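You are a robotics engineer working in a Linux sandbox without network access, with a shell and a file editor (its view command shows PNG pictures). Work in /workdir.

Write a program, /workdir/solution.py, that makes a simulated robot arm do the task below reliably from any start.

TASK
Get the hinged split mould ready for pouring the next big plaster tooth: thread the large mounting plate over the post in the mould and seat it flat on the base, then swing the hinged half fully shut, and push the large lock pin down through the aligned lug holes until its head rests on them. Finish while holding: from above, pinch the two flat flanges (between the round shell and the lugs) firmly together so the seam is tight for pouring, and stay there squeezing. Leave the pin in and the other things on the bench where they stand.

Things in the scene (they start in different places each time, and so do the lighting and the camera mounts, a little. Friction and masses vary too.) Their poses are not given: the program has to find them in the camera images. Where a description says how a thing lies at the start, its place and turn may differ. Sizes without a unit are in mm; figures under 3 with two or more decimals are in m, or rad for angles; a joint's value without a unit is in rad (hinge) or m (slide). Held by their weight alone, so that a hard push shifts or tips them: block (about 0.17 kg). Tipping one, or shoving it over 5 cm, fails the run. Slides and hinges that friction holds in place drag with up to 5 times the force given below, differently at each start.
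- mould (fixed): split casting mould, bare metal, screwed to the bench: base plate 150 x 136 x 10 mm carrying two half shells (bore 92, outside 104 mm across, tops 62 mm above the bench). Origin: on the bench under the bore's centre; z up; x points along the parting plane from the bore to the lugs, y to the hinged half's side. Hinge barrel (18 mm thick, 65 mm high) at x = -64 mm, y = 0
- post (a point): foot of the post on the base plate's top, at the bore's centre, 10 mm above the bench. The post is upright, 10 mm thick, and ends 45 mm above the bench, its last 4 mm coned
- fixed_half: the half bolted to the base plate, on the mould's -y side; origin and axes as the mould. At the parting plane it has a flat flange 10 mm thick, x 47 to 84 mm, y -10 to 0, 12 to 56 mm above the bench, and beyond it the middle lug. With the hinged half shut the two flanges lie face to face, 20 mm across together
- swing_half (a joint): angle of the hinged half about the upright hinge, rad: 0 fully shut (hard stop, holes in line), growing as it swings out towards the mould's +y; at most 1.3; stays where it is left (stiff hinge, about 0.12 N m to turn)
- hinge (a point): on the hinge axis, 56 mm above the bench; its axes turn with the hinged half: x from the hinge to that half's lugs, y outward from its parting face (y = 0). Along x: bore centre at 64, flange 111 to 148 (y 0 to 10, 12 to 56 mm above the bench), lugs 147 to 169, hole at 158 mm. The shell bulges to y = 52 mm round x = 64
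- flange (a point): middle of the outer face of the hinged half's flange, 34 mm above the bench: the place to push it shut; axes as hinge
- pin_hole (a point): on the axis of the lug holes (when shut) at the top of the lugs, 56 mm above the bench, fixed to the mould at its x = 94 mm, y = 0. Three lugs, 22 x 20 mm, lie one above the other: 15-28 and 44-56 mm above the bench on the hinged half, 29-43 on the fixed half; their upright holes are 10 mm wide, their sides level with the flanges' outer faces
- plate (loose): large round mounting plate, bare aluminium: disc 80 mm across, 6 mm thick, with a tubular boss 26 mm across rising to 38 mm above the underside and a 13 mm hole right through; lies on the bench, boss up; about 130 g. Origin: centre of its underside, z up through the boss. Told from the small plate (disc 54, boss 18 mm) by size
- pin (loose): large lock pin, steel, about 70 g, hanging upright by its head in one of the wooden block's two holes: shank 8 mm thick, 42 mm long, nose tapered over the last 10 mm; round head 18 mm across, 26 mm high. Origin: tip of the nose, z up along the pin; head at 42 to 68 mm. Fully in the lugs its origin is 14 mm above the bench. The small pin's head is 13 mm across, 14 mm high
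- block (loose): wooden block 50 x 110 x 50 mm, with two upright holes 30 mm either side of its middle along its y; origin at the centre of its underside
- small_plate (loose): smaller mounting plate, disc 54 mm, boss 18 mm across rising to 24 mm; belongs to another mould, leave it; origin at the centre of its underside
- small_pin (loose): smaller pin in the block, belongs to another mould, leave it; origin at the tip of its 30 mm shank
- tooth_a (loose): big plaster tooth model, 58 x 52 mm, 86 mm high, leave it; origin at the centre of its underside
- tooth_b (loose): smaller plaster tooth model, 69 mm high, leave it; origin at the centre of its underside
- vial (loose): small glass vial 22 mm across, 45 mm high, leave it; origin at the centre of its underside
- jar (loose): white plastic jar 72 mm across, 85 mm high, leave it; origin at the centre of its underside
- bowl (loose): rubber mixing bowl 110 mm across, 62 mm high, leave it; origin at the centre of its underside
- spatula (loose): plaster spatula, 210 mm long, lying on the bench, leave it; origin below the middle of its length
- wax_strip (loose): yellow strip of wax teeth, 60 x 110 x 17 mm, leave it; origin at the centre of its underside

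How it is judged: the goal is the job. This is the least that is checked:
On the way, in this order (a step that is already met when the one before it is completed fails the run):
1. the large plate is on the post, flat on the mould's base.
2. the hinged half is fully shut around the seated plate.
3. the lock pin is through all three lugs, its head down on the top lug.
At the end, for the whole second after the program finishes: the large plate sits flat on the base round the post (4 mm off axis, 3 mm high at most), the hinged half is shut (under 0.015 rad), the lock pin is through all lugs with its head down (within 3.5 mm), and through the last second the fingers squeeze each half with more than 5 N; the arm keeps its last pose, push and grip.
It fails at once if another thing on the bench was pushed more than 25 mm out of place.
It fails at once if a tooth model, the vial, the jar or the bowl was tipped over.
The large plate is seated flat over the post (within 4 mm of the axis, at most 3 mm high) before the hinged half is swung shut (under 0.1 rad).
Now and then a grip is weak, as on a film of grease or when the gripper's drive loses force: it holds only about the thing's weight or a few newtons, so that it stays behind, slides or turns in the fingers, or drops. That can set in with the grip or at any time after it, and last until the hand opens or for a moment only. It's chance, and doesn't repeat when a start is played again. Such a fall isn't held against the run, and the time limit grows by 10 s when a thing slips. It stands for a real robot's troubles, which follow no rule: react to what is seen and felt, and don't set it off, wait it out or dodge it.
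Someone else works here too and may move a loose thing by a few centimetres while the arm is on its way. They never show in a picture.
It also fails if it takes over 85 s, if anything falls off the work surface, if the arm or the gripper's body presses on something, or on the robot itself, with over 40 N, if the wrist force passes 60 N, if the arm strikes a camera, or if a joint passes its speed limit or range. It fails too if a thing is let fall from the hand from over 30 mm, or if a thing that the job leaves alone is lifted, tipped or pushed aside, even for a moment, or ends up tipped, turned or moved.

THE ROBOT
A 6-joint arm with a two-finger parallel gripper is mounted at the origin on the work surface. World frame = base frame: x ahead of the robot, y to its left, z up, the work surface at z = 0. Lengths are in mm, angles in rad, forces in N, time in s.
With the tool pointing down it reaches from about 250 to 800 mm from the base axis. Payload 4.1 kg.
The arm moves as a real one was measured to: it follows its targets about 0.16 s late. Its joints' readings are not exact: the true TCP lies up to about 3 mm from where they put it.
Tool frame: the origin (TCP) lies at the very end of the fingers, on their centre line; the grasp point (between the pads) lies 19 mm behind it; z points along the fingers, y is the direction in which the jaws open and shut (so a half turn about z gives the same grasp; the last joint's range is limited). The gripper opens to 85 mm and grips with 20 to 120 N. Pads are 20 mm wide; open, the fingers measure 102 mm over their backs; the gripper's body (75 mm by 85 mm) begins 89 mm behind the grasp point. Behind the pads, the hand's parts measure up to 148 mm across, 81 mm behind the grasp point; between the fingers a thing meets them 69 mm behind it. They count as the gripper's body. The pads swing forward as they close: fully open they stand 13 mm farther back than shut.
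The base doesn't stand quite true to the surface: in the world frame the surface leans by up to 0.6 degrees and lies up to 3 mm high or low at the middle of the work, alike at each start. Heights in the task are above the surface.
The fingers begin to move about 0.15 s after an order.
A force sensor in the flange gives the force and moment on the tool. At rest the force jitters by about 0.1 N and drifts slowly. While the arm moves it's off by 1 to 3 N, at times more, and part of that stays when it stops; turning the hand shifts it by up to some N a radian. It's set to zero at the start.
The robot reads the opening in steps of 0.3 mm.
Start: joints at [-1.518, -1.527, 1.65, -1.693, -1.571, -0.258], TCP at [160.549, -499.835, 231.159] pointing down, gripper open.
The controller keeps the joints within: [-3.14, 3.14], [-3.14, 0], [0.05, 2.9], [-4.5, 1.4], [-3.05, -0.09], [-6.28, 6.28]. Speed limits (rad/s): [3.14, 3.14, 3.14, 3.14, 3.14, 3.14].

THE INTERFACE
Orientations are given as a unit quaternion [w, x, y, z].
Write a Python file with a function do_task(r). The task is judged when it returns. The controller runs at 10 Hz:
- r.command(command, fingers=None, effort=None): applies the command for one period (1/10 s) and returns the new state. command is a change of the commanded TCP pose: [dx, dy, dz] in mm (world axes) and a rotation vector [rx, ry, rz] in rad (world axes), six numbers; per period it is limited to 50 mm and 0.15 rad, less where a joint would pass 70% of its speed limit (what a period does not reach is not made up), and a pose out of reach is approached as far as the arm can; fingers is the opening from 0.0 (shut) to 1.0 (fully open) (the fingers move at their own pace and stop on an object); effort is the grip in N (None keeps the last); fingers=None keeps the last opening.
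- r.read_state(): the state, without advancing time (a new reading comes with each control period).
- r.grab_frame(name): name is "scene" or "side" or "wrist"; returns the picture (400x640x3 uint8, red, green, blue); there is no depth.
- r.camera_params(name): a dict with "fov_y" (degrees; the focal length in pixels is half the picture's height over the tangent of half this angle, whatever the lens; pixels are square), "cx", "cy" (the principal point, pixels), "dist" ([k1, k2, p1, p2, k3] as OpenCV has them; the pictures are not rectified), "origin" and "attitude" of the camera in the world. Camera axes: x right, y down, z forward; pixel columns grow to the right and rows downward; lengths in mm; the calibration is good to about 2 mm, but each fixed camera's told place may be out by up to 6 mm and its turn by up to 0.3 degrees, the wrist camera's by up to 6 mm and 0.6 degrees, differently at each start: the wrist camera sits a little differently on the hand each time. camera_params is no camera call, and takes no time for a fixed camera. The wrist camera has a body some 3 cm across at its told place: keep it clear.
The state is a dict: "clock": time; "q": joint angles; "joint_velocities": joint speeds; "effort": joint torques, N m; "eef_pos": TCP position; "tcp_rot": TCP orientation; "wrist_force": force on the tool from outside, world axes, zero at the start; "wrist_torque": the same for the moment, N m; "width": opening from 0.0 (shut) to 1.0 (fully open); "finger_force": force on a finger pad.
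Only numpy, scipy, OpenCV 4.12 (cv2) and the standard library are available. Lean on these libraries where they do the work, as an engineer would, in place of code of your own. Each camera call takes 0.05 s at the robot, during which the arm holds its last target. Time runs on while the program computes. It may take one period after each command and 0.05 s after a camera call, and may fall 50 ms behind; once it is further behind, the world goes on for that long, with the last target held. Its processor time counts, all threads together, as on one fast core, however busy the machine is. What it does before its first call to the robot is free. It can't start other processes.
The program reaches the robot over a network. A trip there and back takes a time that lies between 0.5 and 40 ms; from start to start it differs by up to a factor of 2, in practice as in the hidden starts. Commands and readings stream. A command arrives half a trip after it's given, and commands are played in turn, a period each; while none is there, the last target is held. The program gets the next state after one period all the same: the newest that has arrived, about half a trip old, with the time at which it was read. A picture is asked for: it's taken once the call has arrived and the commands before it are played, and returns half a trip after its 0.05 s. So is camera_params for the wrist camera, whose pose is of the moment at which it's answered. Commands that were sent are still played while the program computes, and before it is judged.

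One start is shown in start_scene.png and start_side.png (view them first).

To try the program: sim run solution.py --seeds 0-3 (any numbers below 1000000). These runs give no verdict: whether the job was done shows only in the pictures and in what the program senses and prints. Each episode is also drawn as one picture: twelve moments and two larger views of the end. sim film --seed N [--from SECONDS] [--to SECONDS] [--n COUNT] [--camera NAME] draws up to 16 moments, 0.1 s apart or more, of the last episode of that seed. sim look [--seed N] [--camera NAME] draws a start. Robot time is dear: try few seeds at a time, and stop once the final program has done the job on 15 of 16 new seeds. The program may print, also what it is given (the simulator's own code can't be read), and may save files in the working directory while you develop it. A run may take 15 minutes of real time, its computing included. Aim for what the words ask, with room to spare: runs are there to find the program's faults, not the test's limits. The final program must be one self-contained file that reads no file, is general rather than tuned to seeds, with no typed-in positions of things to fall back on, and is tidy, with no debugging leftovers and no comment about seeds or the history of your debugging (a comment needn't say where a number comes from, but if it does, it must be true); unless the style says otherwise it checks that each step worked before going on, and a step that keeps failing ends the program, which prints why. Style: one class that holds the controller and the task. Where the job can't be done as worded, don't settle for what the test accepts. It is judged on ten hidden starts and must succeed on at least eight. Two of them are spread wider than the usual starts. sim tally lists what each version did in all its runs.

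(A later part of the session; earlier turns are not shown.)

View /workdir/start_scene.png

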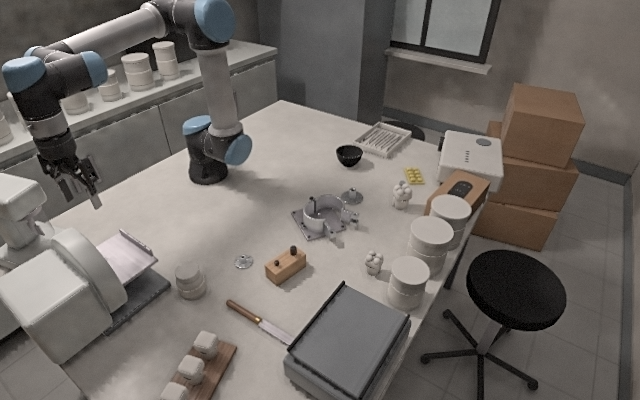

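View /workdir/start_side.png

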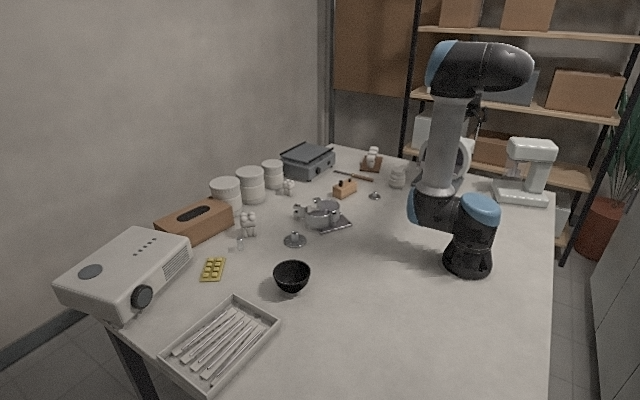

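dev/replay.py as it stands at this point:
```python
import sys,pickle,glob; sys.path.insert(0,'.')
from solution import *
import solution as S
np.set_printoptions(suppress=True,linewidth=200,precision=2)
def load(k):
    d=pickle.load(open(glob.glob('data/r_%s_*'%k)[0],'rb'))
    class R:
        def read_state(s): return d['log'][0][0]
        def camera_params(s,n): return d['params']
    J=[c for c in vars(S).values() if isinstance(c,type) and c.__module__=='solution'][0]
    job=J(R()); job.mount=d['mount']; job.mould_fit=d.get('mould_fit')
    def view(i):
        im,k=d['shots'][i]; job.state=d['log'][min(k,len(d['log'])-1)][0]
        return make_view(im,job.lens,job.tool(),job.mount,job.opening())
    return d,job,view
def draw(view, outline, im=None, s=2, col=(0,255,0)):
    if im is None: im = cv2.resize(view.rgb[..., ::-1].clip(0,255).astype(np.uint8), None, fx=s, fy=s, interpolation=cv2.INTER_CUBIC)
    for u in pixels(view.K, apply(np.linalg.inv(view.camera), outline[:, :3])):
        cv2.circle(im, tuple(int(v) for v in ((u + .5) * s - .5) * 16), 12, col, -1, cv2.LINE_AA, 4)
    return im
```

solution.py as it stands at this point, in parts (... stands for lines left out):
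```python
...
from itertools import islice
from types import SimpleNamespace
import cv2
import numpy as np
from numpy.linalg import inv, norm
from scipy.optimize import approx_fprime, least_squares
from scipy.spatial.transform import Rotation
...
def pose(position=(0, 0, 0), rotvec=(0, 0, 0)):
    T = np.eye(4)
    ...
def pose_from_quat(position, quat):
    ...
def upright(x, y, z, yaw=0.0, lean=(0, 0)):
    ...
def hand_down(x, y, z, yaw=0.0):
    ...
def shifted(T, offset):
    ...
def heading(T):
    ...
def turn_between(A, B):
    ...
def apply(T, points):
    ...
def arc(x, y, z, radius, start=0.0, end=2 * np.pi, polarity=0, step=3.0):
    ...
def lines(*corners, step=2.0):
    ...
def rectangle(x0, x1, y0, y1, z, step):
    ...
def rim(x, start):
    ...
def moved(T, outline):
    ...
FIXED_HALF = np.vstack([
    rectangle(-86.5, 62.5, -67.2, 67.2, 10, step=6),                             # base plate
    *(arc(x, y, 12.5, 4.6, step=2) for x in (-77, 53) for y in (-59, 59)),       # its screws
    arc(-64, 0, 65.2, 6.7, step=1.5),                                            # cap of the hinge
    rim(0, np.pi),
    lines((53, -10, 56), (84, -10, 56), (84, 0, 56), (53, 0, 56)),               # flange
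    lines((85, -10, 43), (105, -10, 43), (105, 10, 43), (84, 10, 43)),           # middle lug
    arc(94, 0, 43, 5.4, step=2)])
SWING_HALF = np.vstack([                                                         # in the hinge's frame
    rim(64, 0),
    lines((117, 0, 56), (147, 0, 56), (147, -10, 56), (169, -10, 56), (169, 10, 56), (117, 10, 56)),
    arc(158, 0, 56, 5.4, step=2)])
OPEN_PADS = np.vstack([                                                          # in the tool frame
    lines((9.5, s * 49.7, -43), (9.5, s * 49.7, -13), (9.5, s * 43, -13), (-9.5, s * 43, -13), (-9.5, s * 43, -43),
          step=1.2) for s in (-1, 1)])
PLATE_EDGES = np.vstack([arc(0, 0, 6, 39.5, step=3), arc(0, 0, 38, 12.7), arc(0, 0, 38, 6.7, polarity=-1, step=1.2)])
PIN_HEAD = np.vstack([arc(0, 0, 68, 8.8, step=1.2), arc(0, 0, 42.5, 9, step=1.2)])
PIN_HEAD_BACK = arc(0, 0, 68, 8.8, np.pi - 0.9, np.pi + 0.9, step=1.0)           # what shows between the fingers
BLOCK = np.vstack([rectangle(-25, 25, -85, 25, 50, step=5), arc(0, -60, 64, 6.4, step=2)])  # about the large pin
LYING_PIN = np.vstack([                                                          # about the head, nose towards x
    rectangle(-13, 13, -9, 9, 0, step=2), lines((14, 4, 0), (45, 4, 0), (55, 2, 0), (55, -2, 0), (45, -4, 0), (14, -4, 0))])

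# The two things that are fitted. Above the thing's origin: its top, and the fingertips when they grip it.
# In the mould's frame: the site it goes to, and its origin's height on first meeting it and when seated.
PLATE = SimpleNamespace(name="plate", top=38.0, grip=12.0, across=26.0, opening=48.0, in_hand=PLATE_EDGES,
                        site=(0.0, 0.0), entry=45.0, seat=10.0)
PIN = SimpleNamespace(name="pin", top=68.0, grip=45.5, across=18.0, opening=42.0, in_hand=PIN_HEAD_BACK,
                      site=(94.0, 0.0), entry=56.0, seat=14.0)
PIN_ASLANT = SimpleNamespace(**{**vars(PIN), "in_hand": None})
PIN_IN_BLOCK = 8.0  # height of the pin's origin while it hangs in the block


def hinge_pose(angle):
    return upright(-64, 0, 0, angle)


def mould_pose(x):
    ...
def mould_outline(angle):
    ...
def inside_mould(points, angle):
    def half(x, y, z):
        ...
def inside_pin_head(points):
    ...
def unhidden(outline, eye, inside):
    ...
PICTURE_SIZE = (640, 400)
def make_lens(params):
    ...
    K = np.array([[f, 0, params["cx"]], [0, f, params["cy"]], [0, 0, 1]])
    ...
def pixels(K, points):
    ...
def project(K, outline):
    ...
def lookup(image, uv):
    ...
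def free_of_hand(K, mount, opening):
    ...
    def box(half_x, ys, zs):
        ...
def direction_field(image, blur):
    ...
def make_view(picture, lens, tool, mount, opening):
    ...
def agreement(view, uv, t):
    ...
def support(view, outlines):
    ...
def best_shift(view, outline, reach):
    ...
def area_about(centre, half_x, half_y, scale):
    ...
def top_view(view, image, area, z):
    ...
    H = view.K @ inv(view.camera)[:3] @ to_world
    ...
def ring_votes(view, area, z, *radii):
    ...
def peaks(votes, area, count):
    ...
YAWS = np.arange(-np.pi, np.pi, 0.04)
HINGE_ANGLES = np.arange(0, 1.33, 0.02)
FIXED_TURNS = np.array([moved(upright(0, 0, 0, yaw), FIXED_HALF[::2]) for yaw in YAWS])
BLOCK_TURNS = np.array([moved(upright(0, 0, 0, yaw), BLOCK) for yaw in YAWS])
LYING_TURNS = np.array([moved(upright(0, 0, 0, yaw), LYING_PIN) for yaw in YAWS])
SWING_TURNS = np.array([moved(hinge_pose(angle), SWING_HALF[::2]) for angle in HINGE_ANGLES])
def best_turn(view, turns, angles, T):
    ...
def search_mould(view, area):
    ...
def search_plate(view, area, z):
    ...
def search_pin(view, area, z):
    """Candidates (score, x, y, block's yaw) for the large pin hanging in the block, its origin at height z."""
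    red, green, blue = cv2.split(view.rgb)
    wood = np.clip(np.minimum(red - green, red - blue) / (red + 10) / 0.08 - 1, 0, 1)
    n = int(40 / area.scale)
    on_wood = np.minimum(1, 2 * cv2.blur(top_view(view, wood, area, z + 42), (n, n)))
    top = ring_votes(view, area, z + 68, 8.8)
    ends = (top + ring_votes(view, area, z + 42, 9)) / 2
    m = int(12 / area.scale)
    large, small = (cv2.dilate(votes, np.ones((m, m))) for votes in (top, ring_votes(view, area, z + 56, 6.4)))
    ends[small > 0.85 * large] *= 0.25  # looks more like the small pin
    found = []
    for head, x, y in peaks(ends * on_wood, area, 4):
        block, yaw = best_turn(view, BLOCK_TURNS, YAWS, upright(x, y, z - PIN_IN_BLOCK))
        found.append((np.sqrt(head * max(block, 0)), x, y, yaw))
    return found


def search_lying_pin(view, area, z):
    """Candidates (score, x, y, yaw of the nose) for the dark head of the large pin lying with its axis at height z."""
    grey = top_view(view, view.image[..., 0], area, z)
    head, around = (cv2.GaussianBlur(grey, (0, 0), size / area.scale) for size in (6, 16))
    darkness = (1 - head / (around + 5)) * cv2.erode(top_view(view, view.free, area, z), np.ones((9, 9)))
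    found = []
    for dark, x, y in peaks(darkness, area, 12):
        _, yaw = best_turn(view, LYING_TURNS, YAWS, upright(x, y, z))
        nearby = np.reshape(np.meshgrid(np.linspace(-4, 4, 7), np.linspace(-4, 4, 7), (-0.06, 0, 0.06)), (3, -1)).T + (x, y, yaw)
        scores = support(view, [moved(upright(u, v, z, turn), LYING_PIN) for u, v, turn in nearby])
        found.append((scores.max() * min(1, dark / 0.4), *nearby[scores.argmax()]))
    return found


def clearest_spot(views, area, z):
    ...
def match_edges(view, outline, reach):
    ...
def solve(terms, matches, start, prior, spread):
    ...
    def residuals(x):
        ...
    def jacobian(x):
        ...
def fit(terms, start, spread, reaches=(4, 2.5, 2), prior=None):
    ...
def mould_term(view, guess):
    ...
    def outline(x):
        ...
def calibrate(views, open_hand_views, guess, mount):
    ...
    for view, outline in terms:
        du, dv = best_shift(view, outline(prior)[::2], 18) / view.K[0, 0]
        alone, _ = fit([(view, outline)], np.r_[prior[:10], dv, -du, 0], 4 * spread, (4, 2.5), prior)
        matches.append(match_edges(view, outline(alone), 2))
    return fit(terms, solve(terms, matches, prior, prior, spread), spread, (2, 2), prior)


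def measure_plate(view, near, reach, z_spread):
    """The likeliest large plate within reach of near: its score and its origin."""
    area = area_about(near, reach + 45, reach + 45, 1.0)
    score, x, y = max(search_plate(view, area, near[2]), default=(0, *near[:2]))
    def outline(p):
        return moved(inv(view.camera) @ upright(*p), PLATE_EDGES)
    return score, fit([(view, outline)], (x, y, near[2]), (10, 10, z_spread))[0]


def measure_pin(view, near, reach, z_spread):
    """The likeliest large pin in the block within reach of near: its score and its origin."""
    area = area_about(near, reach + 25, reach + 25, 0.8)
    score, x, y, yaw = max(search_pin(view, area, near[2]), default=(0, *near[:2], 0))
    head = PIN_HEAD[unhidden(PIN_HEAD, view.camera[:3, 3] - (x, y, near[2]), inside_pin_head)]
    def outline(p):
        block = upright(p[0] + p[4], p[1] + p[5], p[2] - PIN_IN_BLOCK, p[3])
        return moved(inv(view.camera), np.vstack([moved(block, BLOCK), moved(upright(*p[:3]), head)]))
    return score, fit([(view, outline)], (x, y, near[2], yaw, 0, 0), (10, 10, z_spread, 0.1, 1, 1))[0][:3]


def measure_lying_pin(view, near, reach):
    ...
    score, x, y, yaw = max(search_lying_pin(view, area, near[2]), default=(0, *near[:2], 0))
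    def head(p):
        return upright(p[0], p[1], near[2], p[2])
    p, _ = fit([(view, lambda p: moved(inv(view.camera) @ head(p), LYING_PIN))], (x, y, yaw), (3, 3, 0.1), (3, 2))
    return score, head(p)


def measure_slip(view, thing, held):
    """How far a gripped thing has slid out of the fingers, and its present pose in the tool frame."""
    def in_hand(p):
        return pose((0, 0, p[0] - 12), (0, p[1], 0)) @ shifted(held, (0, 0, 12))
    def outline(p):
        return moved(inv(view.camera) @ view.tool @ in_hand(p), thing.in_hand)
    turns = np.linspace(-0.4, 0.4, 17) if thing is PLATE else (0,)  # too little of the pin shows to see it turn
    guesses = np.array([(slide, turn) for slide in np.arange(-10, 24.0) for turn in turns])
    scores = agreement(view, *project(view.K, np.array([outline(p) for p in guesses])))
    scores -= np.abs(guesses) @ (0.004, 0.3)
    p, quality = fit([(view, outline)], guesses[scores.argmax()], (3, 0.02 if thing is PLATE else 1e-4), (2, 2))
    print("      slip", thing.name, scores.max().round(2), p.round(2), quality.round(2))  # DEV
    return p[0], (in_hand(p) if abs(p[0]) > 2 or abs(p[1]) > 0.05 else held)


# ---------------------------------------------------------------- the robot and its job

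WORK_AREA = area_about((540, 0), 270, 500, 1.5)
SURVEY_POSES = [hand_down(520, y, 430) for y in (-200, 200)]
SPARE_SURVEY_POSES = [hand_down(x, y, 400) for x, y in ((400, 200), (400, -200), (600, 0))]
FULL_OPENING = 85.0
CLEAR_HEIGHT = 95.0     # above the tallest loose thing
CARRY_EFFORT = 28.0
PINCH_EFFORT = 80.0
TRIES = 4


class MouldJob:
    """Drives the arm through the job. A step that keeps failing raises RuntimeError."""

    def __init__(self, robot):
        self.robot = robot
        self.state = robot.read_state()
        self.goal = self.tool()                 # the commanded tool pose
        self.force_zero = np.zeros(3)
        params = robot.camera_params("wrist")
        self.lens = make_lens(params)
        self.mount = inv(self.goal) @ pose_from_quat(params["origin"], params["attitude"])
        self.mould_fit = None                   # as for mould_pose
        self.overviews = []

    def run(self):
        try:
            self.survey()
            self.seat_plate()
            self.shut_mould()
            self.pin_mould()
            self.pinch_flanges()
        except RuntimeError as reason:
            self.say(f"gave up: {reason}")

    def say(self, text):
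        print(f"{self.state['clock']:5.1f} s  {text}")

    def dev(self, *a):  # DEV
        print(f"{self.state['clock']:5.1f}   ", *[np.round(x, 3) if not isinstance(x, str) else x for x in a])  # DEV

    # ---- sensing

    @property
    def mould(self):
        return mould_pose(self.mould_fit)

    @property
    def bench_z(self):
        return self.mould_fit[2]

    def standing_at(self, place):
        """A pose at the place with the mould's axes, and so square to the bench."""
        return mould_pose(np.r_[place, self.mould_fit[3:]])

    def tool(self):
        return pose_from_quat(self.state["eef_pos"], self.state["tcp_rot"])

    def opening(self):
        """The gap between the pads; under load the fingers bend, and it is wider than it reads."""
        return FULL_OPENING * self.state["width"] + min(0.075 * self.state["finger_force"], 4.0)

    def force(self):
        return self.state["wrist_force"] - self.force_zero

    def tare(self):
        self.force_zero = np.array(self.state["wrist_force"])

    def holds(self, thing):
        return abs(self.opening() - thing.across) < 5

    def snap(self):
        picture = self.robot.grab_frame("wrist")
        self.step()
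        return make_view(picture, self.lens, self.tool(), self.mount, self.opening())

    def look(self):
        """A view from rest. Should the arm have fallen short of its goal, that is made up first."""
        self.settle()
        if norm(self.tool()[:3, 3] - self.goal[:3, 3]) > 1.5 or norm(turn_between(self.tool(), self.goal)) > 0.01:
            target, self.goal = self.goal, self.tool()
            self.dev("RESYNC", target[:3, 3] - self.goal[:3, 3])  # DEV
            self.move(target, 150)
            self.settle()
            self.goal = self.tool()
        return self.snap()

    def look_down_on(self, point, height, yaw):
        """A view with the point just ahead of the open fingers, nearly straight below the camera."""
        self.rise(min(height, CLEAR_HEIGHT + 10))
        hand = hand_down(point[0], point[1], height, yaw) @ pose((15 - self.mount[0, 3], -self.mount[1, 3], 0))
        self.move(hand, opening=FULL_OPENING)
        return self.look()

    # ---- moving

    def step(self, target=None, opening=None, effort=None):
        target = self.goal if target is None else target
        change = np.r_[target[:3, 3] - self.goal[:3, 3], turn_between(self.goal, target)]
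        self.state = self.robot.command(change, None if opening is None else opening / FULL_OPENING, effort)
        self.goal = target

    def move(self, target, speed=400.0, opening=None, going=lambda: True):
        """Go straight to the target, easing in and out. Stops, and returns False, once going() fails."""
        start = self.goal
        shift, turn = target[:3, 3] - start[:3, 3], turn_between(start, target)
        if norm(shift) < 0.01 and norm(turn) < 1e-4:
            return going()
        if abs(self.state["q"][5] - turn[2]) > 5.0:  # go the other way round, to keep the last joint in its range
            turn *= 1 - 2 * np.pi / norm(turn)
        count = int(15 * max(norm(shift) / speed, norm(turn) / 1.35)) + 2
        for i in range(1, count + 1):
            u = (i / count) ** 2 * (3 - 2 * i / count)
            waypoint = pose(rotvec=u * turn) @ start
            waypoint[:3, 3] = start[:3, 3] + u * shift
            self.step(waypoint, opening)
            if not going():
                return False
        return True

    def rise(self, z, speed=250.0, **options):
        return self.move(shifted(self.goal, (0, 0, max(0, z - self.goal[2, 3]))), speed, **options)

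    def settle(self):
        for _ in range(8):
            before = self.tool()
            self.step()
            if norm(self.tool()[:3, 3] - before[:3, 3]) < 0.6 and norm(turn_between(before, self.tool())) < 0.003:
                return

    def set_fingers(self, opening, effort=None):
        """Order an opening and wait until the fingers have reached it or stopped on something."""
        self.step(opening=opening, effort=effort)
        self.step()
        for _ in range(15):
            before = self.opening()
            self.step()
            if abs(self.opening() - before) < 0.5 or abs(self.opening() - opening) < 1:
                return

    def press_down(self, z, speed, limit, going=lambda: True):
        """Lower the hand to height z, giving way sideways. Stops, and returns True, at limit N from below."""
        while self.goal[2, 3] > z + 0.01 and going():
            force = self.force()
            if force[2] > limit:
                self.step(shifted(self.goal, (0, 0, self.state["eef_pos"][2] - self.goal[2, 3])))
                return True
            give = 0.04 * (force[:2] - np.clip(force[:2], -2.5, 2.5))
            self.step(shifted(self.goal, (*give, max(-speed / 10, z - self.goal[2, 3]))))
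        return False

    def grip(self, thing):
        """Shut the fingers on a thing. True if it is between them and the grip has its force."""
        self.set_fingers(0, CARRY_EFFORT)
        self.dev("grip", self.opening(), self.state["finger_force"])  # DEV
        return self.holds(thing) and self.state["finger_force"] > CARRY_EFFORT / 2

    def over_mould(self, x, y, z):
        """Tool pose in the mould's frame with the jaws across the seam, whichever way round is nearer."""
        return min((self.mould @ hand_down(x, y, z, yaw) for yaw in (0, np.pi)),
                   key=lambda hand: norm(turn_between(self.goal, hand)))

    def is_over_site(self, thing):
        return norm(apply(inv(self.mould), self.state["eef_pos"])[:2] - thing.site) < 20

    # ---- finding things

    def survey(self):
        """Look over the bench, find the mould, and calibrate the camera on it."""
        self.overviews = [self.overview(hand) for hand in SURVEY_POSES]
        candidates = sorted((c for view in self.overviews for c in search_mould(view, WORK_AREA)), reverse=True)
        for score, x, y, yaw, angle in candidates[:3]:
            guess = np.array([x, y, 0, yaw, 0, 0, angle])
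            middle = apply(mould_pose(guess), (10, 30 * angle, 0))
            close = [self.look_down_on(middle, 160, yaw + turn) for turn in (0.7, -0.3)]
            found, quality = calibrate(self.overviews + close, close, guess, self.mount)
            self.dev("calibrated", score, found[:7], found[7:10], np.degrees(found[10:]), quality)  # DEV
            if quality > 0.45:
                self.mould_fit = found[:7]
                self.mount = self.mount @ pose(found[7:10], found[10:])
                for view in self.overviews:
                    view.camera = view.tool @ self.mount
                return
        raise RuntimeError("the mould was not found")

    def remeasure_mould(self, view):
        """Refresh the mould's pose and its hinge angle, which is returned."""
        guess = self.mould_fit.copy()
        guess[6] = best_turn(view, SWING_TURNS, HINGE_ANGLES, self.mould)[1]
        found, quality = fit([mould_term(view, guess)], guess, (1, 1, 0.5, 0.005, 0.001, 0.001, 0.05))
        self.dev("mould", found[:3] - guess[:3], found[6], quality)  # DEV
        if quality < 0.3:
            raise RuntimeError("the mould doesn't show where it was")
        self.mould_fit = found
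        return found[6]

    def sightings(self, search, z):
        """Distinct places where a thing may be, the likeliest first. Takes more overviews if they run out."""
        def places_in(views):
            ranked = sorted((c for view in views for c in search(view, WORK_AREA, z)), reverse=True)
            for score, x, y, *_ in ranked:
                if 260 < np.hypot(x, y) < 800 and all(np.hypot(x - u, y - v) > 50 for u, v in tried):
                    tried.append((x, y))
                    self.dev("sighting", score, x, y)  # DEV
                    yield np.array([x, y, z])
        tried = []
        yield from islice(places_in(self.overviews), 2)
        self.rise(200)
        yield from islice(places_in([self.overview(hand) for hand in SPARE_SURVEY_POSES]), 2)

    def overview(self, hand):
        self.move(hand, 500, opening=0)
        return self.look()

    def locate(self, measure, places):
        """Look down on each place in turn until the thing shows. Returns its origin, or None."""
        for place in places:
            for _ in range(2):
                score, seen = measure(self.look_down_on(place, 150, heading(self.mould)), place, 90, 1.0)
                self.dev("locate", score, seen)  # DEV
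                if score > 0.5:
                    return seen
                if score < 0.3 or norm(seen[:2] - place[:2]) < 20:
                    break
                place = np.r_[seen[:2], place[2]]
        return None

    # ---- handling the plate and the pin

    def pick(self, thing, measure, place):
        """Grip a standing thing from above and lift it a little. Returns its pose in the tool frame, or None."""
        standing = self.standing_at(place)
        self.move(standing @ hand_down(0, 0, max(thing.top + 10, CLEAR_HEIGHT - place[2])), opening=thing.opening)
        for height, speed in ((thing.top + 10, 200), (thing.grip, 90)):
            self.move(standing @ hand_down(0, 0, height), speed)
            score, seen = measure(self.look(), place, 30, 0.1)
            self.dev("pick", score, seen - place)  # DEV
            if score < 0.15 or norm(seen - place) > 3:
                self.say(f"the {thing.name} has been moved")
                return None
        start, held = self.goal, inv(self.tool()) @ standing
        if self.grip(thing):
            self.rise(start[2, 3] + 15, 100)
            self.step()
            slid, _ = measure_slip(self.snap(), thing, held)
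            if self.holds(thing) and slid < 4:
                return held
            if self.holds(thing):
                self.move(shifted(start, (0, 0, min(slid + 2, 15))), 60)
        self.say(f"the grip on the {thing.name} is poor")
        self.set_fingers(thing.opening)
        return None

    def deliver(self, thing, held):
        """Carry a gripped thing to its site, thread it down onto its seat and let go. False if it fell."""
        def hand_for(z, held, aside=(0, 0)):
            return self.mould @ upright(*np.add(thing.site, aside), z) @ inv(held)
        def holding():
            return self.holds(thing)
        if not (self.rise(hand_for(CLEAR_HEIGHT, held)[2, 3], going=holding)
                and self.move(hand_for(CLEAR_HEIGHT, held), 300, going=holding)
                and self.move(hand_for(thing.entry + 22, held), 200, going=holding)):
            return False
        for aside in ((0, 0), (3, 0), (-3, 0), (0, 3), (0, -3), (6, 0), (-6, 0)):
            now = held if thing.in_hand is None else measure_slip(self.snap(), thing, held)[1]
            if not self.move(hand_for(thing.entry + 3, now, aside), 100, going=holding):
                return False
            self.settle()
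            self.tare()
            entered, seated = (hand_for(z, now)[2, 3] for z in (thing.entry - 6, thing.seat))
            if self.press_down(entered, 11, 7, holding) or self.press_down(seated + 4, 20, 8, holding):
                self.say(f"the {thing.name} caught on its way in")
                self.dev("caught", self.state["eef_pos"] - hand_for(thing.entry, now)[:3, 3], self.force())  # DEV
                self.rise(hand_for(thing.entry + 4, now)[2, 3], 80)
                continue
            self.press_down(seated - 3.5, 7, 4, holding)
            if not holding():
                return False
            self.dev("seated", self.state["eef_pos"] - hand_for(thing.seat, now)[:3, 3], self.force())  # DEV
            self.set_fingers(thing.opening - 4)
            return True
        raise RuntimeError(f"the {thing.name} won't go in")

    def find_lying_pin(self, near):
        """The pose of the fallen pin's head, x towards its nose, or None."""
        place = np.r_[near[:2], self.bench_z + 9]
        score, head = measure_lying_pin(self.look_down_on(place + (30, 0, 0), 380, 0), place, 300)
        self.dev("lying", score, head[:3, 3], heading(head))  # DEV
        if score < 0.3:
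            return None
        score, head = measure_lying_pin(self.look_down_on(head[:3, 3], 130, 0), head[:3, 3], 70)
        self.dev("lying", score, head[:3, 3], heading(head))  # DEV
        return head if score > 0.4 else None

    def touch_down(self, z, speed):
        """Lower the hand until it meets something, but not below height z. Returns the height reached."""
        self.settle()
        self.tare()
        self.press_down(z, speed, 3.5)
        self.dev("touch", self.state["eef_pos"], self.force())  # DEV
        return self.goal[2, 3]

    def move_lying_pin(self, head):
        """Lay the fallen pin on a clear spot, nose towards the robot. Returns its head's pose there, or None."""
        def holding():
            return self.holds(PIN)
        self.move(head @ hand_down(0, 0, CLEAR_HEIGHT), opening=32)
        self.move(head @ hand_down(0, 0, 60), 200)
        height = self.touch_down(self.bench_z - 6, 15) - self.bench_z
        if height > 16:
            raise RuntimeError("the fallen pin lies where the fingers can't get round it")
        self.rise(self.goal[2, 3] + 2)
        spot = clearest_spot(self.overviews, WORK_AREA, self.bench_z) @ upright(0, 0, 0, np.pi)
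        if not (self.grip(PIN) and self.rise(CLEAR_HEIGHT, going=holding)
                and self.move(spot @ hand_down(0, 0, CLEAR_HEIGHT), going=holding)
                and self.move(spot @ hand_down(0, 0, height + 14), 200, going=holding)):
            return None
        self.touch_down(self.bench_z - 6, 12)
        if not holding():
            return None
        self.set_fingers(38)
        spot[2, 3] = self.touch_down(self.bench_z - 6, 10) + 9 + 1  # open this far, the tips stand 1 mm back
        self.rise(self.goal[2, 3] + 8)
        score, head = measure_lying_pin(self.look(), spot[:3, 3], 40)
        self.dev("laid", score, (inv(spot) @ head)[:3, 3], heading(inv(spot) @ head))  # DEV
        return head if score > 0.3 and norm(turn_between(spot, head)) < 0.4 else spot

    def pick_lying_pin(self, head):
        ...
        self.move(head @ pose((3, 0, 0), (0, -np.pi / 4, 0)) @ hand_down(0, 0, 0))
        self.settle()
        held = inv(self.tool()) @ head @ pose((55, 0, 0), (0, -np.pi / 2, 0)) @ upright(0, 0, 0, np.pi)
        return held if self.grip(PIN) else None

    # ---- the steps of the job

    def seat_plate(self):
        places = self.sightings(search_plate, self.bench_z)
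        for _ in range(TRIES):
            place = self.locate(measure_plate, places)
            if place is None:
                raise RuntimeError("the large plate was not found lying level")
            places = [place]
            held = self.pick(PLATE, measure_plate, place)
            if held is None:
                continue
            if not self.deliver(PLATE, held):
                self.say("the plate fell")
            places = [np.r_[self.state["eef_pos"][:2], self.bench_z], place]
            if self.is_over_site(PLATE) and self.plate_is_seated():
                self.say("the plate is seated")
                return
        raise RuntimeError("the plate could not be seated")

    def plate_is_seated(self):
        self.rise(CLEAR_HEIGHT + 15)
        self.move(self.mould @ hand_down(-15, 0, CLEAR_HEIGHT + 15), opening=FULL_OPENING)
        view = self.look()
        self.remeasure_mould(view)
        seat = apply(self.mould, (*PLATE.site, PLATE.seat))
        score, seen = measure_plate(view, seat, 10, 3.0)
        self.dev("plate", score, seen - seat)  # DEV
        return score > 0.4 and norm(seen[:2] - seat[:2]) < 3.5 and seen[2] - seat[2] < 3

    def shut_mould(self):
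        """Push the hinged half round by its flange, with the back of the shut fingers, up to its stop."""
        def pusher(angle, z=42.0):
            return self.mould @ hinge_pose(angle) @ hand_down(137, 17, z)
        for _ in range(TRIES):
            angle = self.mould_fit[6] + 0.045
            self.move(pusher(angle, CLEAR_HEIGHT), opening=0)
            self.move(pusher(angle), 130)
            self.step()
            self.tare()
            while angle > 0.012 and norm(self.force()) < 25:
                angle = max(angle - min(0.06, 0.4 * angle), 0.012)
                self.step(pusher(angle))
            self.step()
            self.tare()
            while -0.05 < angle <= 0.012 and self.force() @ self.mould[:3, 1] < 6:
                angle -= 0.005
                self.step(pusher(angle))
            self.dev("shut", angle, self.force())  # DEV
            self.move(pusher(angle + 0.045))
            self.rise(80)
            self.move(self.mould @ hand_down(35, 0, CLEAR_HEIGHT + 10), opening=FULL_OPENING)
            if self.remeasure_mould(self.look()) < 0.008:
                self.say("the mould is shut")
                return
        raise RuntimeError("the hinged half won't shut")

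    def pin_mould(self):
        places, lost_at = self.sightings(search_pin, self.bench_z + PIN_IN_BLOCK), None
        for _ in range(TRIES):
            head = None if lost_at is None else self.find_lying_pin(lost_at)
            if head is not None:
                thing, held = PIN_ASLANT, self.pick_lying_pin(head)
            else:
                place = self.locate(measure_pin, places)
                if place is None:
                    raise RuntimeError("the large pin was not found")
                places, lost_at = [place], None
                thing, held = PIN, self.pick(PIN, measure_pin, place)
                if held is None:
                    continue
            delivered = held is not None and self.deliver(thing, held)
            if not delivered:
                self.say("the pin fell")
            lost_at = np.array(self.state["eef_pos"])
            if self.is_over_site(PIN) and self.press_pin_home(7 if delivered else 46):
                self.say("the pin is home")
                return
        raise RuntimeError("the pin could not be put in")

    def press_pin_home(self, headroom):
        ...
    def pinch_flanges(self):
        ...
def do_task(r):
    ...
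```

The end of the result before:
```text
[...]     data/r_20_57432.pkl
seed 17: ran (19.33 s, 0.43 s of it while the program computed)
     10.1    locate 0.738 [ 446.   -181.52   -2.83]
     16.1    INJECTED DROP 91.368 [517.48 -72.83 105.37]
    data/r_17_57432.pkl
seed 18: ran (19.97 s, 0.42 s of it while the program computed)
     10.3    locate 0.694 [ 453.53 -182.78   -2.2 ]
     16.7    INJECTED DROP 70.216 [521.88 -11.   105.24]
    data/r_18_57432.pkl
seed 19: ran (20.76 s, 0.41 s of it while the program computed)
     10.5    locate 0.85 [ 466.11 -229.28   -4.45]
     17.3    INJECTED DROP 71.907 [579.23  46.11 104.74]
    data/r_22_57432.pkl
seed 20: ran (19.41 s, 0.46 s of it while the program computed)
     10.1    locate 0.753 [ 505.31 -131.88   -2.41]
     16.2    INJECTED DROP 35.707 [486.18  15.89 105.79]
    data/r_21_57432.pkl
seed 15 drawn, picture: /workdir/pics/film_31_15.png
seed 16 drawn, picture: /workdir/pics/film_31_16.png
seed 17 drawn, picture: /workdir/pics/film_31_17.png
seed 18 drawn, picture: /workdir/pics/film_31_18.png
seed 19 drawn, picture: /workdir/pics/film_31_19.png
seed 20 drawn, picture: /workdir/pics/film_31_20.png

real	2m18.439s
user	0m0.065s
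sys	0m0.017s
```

```bash
cd /workdir; python3 - <<'E'
import pickle,glob,cv2,numpy as np
ims=[]
for k in range(17,23):
    d=pickle.load(open(glob.glob('data/r_%d_*'%k)[0],'rb'))
    ims.append(cv2.resize(d['shots'][-2][0][:300,150:470,::-1],None,fx=2,fy=2,interpolation=cv2.INTER_CUBIC))
cv2.imwrite('m.png',np.vstack([np.hstack(ims[:3]),np.hstack(ims[3:])]))
E
```

View /workdir/m.png

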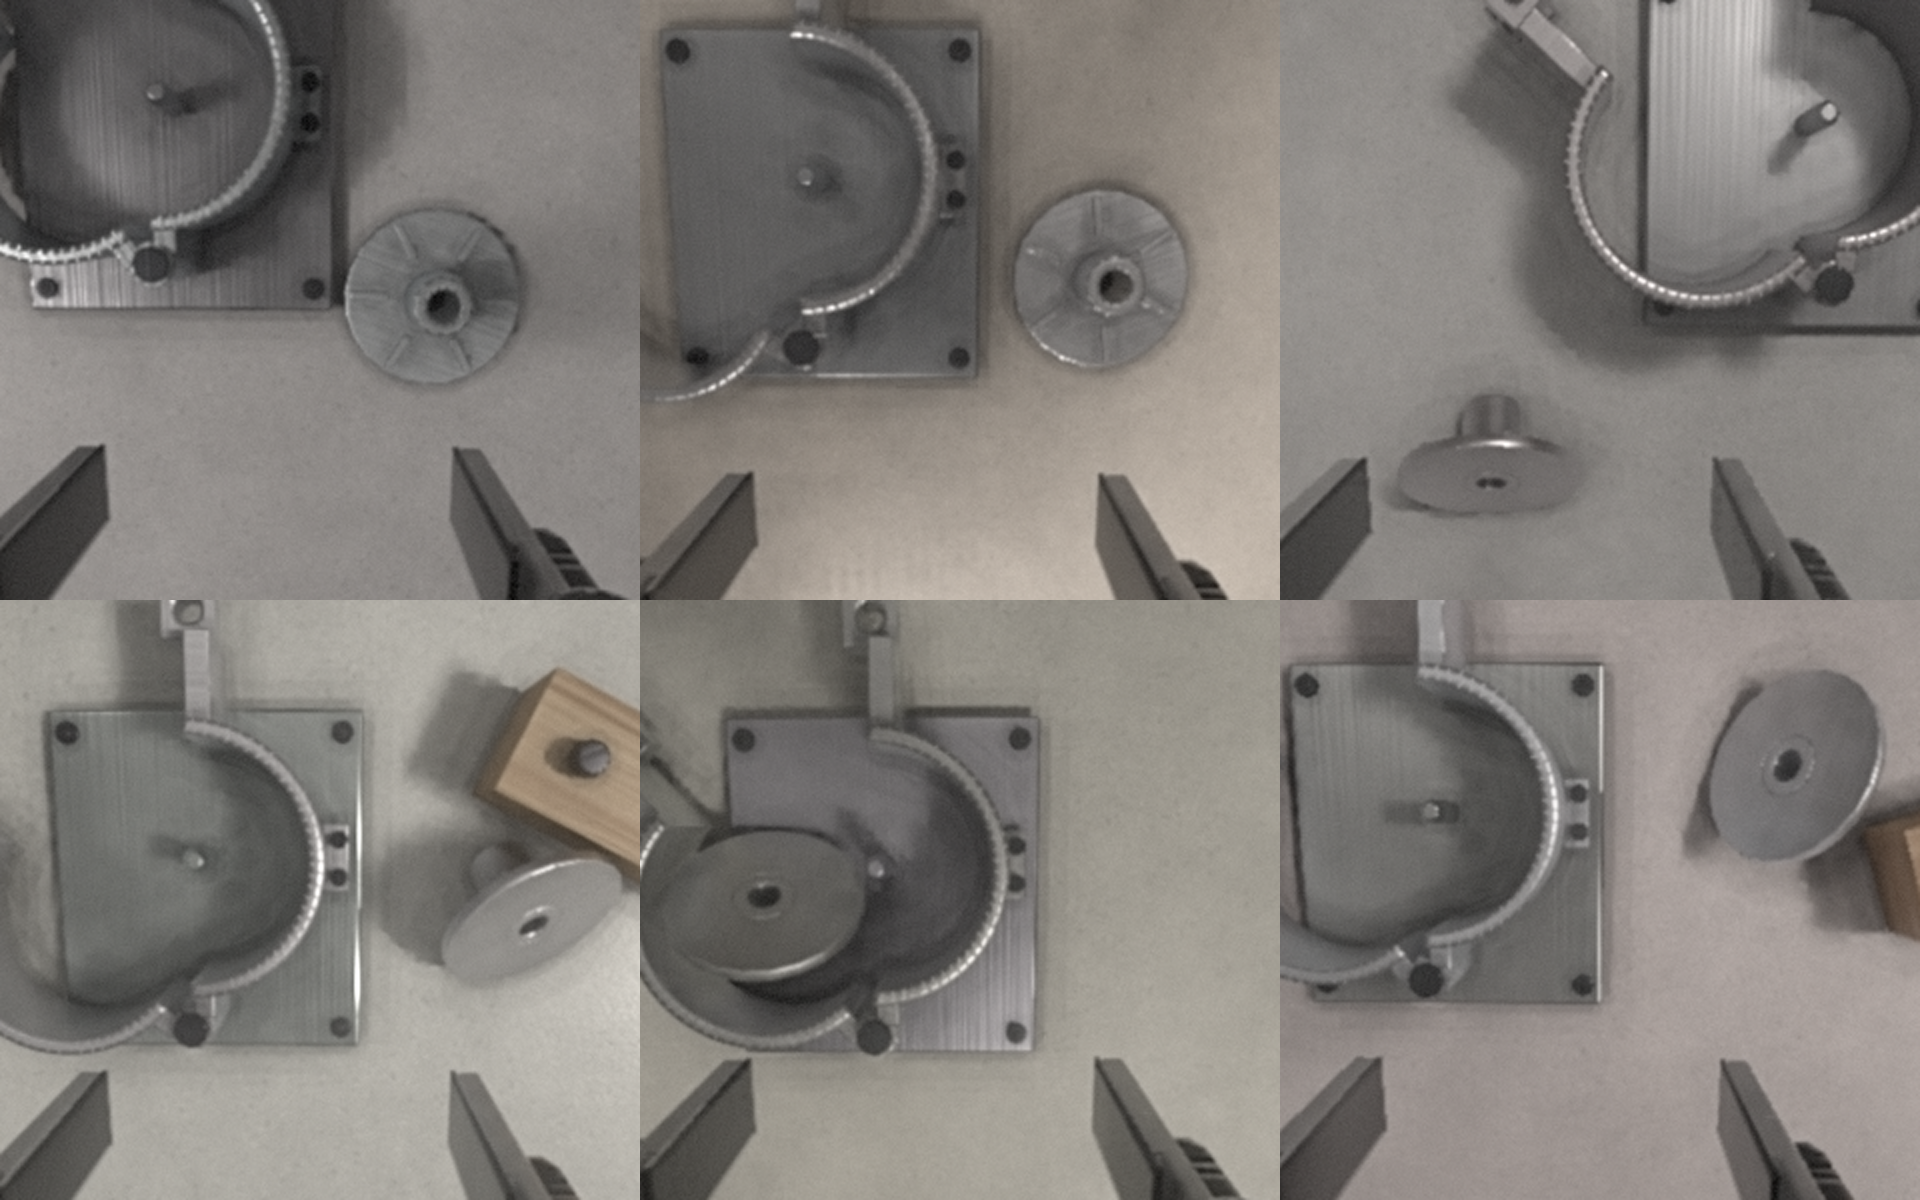

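```bash
cd /workdir; python3 - <<'E'
s=open('solution.py').read()
def rep(a,b):
    global s
    assert s.count(a)==1,(s.count(a),a)
    s=s.replace(a,b)
def between(a,b,new):
    global s
    i=s.index(a);j=s.index(b,i); s=s[:i]+new+s[j:]
between('# The two things that are fitted.','PIN_IN_BLOCK','')
rep('''    grey = top_view(view, view.image[..., 0], area, z)
    head, around = (cv2.GaussianBlur(grey,''','''    red = top_view(view, view.rgb[..., 0], area, z)  # wood is not dark in red
    head, around = (cv2.GaussianBlur(red,''')
rep('''def measure_plate(view, near, reach, z_spread):''','''def measure_plate(view, near, reach):''')
rep('(10, 10, z_spread))[0]','(10, 10, 4))[0]')
rep('''def measure_pin(view, near, reach, z_spread):''','''def measure_pin(view, near, reach):''')
rep('(10, 10, z_spread, 0.1, 1, 1)','(10, 10, 2, 0.1, 1, 1)')
rep('''def measure_slip(''','''def is_still_at(view, thing, place):
    """Whether the thing shows at the place nearly as well as anything like it does round about."""
    found = thing.search(view, area_about(place, 75, 75, 0.9), place[2])
    here = [score for score, x, y, *_ in found if np.hypot(x - place[0], y - place[1]) < 3]
    print("      still", np.round(here, 2), np.round([c[0] for c in found], 2))  # DEV
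    return bool(here) and max(here) > max(0.15, 0.7 * max(found)[0])


def measure_slip(''')
rep('''WORK_AREA =''','''# The two things to be put in. Heights above a thing's origin: its top, and the fingertips when they grip it.
# In the mould's frame: the site it goes to, and its origin's height on first meeting it and when seated.
PLATE = SimpleNamespace(name="plate", search=search_plate, measure=measure_plate, in_hand=PLATE_EDGES, top=38.0,
                        grip=13.5, across=26.0, opening=48.0, site=(0.0, 0.0), entry=45.0, seat=10.0)
PIN = SimpleNamespace(name="pin", search=search_pin, measure=measure_pin, in_hand=PIN_HEAD_BACK, top=68.0,
                      grip=46.0, across=18.0, opening=42.0, site=(94.0, 0.0), entry=56.0, seat=14.0)
PIN_ASLANT = SimpleNamespace(**{**vars(PIN), "in_hand": None})  # picked up again after a fall

WORK_AREA =''')
rep('TRIES = 4','TRIES = 5')
between('    def sightings','    def overview','''    def sightings(self, thing, z, hints):
        """Places where a thing may be: the hints or else the best in the overviews, then those in new overviews."""
        def places_in(views):
            ranked = sorted((c for view in views for c in thing.search(view, WORK_AREA, z)), reverse=True)
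            for score, x, y, *_ in ranked:
                if 260 < np.hypot(x, y) < 800 and all(np.hypot(x - u, y - v) > 50 for u, v in tried):
                    tried.append((x, y))
                    self.dev("sighting", score, x, y)  # DEV
                    yield x, y
        tried = []
        yield from hints or islice(places_in(self.overviews), 2)
        self.rise(200)
        yield from islice(places_in([self.overview(hand) for hand in SPARE_SURVEY_POSES]), 2)

''')
between('    def locate','    # ---- handling','''    def locate(self, thing, z, hints):
        """Look down on each place where a thing may stand, at about height z, until it shows. Returns its origin."""
        for place in self.sightings(thing, z, hints):
            for _ in range(2):
                view = self.look_down_on(place, 150, heading(self.mould))
                score, seen = thing.measure(view, np.r_[place[:2], z], 90)
                self.dev("locate", score, seen)  # DEV
                centred = norm(seen[:2] - place[:2]) < 25
                if score > (0.48 if centred else 0.55):
                    return seen
                if score < 0.3 or centred:
                    break
                place = seen
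        raise RuntimeError(f"the large {thing.name} was not found standing anywhere")

''')
rep('def pick(self, thing, measure, place):','def pick(self, thing, place):')
rep('''            score, seen = measure(self.look(), place, 30, 0.1)
            self.dev("pick", score, seen - place)  # DEV
            if score < 0.15 or norm(seen - place) > 3:
''','''            if not is_still_at(self.look(), thing, place):
''')
rep('slid < 4:','slid < 5:')
rep('self.rise(hand_for(CLEAR_HEIGHT, held)[2, 3], going=holding)','self.rise(hand_for(CLEAR_HEIGHT, held)[2, 3], 150, going=holding)')
rep('self.move(hand_for(thing.entry + 22, held), 200, going=holding)','self.move(hand_for(thing.entry + 22, held), 120, going=holding)')
between('            if self.press_down(entered','            if not holding():\n                return False\n            self.dev("seated"','''            stopped = (self.press_down(entered, 11, 7, holding) or self.press_down(seated + 4, 20, 8, holding)
                       or self.press_down(seated - 3.5, 7, 4, holding))
            if stopped and self.goal[2, 3] > seated + 12:
                self.say(f"the {thing.name} caught on its way in")
                self.dev("caught", self.state["eef_pos"] - hand_for(thing.entry, now)[:3, 3], self.force())  # DEV
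                self.rise(hand_for(thing.entry + 4, now)[2, 3], 80)
                continue
''')
between('    def find_lying_pin','    def touch_down','''    def find_lying_pin(self, near):
        """The pose of the fallen pin's head, x towards its nose, or None."""
        z = self.bench_z + 9
        view = self.look_down_on(near + (30, 0, 0), 380, 0)
        for score, x, y, _ in sorted(search_lying_pin(view, area_about(near, 250, 300, 1.5), z), reverse=True)[:2]:
            self.dev("lying?", score, x, y)  # DEV
            if score > 0.25:
                score, head = measure_lying_pin(self.look_down_on((x, y), 130, 0), (x, y, z), 60)
                self.dev("lying", score, head[:3, 3], heading(head))  # DEV
                if score > 0.38:
                    return head
        return None

''')
between('    def seat_plate','    def plate_is_seated','''    def seat_plate(self):
        hints = []
        for _ in range(TRIES):
            place = self.locate(PLATE, self.bench_z, hints)
            hints = [place]
            held = self.pick(PLATE, place)
            if held is None:
                continue
            if not self.deliver(PLATE, held):
                self.say("the plate fell")
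            hints = [self.tool()[:3, 3]]
            if self.is_over_site(PLATE) and self.plate_is_seated():
                self.say("the plate is seated")
                return
        raise RuntimeError("the plate could not be seated")

''')
rep('measure_plate(view, seat, 10, 3.0)','measure_plate(view, seat, 10)')
rep('seen[2] - seat[2] < 3','seen[2] - seat[2] < 4')
rep('def pusher(angle, z=42.0)','def pusher(angle, z=46.0)')
between('        places, lost_at =','            delivered =','''        hints, lost_at = [], None
        for _ in range(TRIES):
            head = None if lost_at is None else self.find_lying_pin(lost_at)
            if head is not None:
                thing, held = PIN_ASLANT, self.pick_lying_pin(head)
            else:
                place = self.locate(PIN, self.bench_z + PIN_IN_BLOCK, hints)
                hints, lost_at = [place], None
                thing, held = PIN, self.pick(PIN, place)
                if held is None:
                    continue
''')
rep('lost_at = np.array(self.state["eef_pos"])','lost_at = self.tool()[:3, 3]')
open('solution.py','w').write(s)
E
cat > dev/t11.py <<'E'
import sys; sys.path.insert(0,'dev')
from replay import *
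print('lying')
for k,idx in ((12,(20,21)),(13,(24,25)),(14,(-2,-1)),(15,(-2,-1)),(16,(-2,-1))):
    d,job,view=load(k); z=job.bench_z+9
    for i in idx+(0,):
        v=view(i); f=sorted(search_lying_pin(v,area_about(v.camera[:3,3],250,300,1.5),z),reverse=True); print(k,i,np.array(f[0]),np.array([a[0] for a in f[1:4]]))
print('overturned / dropped plates')
for k in range(17,23):
    d,job,view=load(k); v=view(-2); print(k,*measure_plate(v,np.r_[v.camera[:2,3],job.bench_z],90))
print('still')
import io,contextlib
for k in range(5,17):
    d,job,view=load(k); s,p=measure_plate(view(4),np.r_[view(5).tool[:2,3],job.bench_z],90); print(k,p,job.bench_z.round(2))
    for i in (5,6):
        v=view(i); ok=is_still_at(v,PLATE,p)
        with contextlib.redirect_stdout(io.StringIO()): bad=sum(is_still_at(v,PLATE,p+(r*np.cos(a),r*np.sin(a),0)) for r in (8,15,30) for a in np.arange(0,6,1.))
        if not ok or bad: print('PROBLEM',ok,bad)
E
python3 dev/t11.py
```

```text
lying
12 20 [   0.63  685.3  -194.42    0.18] [0.33 0.29 0.29]
12 21 [   0.44  683.6  -195.13    0.12] [0.33 0.32 0.31]
12 0 [   0.3   494.36 -359.81    0.46] [0.29 0.27 0.27]
13 24 [  0.62 625.88 -34.97  -1.66] [0.43 0.38 0.36]
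13 25 [  0.64 626.2  -35.41  -1.58] [0.29 0.2  0.19]
13 0 [   0.49  513.83 -424.59    0.22] [0.48 0.45 0.31]
14 -2 [  0.44 574.49 -62.27  -1.3 ] [0.26 0.25 0.24]
14 -1 [  0.48 575.2  -61.42  -1.3 ] [0.34 0.33 0.27]
14 0 [   0.31  638.74 -207.13    1.88] [0.3  0.3  0.29]
15 -2 [  0.43 604.16 -39.79  -1.86] [0.35 0.29 0.26]
15 -1 [  0.45 603.64 -41.85  -1.72] [0.29 0.26 0.26]
15 0 [  0.34 480.5   77.57  -1.68] [0.27 0.25 0.24]
16 -2 [  0.6  625.14 -76.18  -1.66] [0.48 0.45 0.44]
16 -1 [  0.66 626.05 -75.1   -1.58] [0.32 0.2  0.18]
16 0 [   0.53  513.39 -424.62    0.14] [0.48 0.39 0.3 ]
overturned / dropped plates
17 0.70398396 [ 504.62 -121.48   -5.21]
18 0.73993194 [514.16 -71.58  -1.7 ]
19 0.24619393 [509.38 -10.47  -3.47]
20 0.38660166 [ 617.96 -214.25   -5.94]
21 0.4070172 [469.15  99.72  -1.89]
22 0.43548268 [600.96 -31.99  -7.07]
still
5 [ 492.   -286.     -5.17] -0.16
      still [0.47] [0.47 0.19 0.15]
      still [0.4] [0.4  0.24 0.14]
6 [615.76 242.16  -4.5 ] -1.66
      still [0.6] [0.6  0.21 0.14]
      still [0.54] [0.54 0.22 0.14]
7 [636.24 293.85  -5.25] -2.48
      still [0.52] [0.52 0.13 0.11]
      still [0.43] [0.43 0.14 0.12]
8 [ 534.02 -350.87   -3.43] -1.87
      still [0.51] [0.51 0.22 0.2 ]
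      still [0.49] [0.49 0.36 0.19]
9 [585.65 327.87  -3.63] -1.98
      still [0.68] [0.68 0.19 0.15]
      still [0.61] [0.61 0.23 0.18]
10 [ 366.58 -284.52   -4.29] -2.3
      still [0.55] [0.55 0.19 0.13]
      still [0.51] [0.51 0.25 0.16]
11 [ 446.38 -239.07   -5.34] -1.69
      still [0.63] [0.63 0.2  0.19]
      still [0.55] [0.55 0.2  0.18]
12 [575.57 185.43  -3.28] -2.57
      still [0.52] [0.52 0.15 0.13]
      still [0.47] [0.47 0.15 0.12]
13 [ 454.17 -360.45   -3.65] -1.54
      still [0.46] [0.46 0.14 0.14]
      still [0.44] [0.44 0.27 0.13]
14 [ 505.97 -193.2     4.11] -0.6
      still [0.57] [0.57 0.17 0.15]
      still [0.56] [0.56 0.24 0.13]
15 [460.38 383.4   -3.46] -1.18
      still [0.52] [0.52 0.16 0.15]
      still [0.45] [0.45 0.2  0.17]
16 [ 454.09 -360.38   -3.69] -1.54
      still [0.47] [0.47 0.21 0.14]
      still [0.42] [0.42 0.28 0.12]
```

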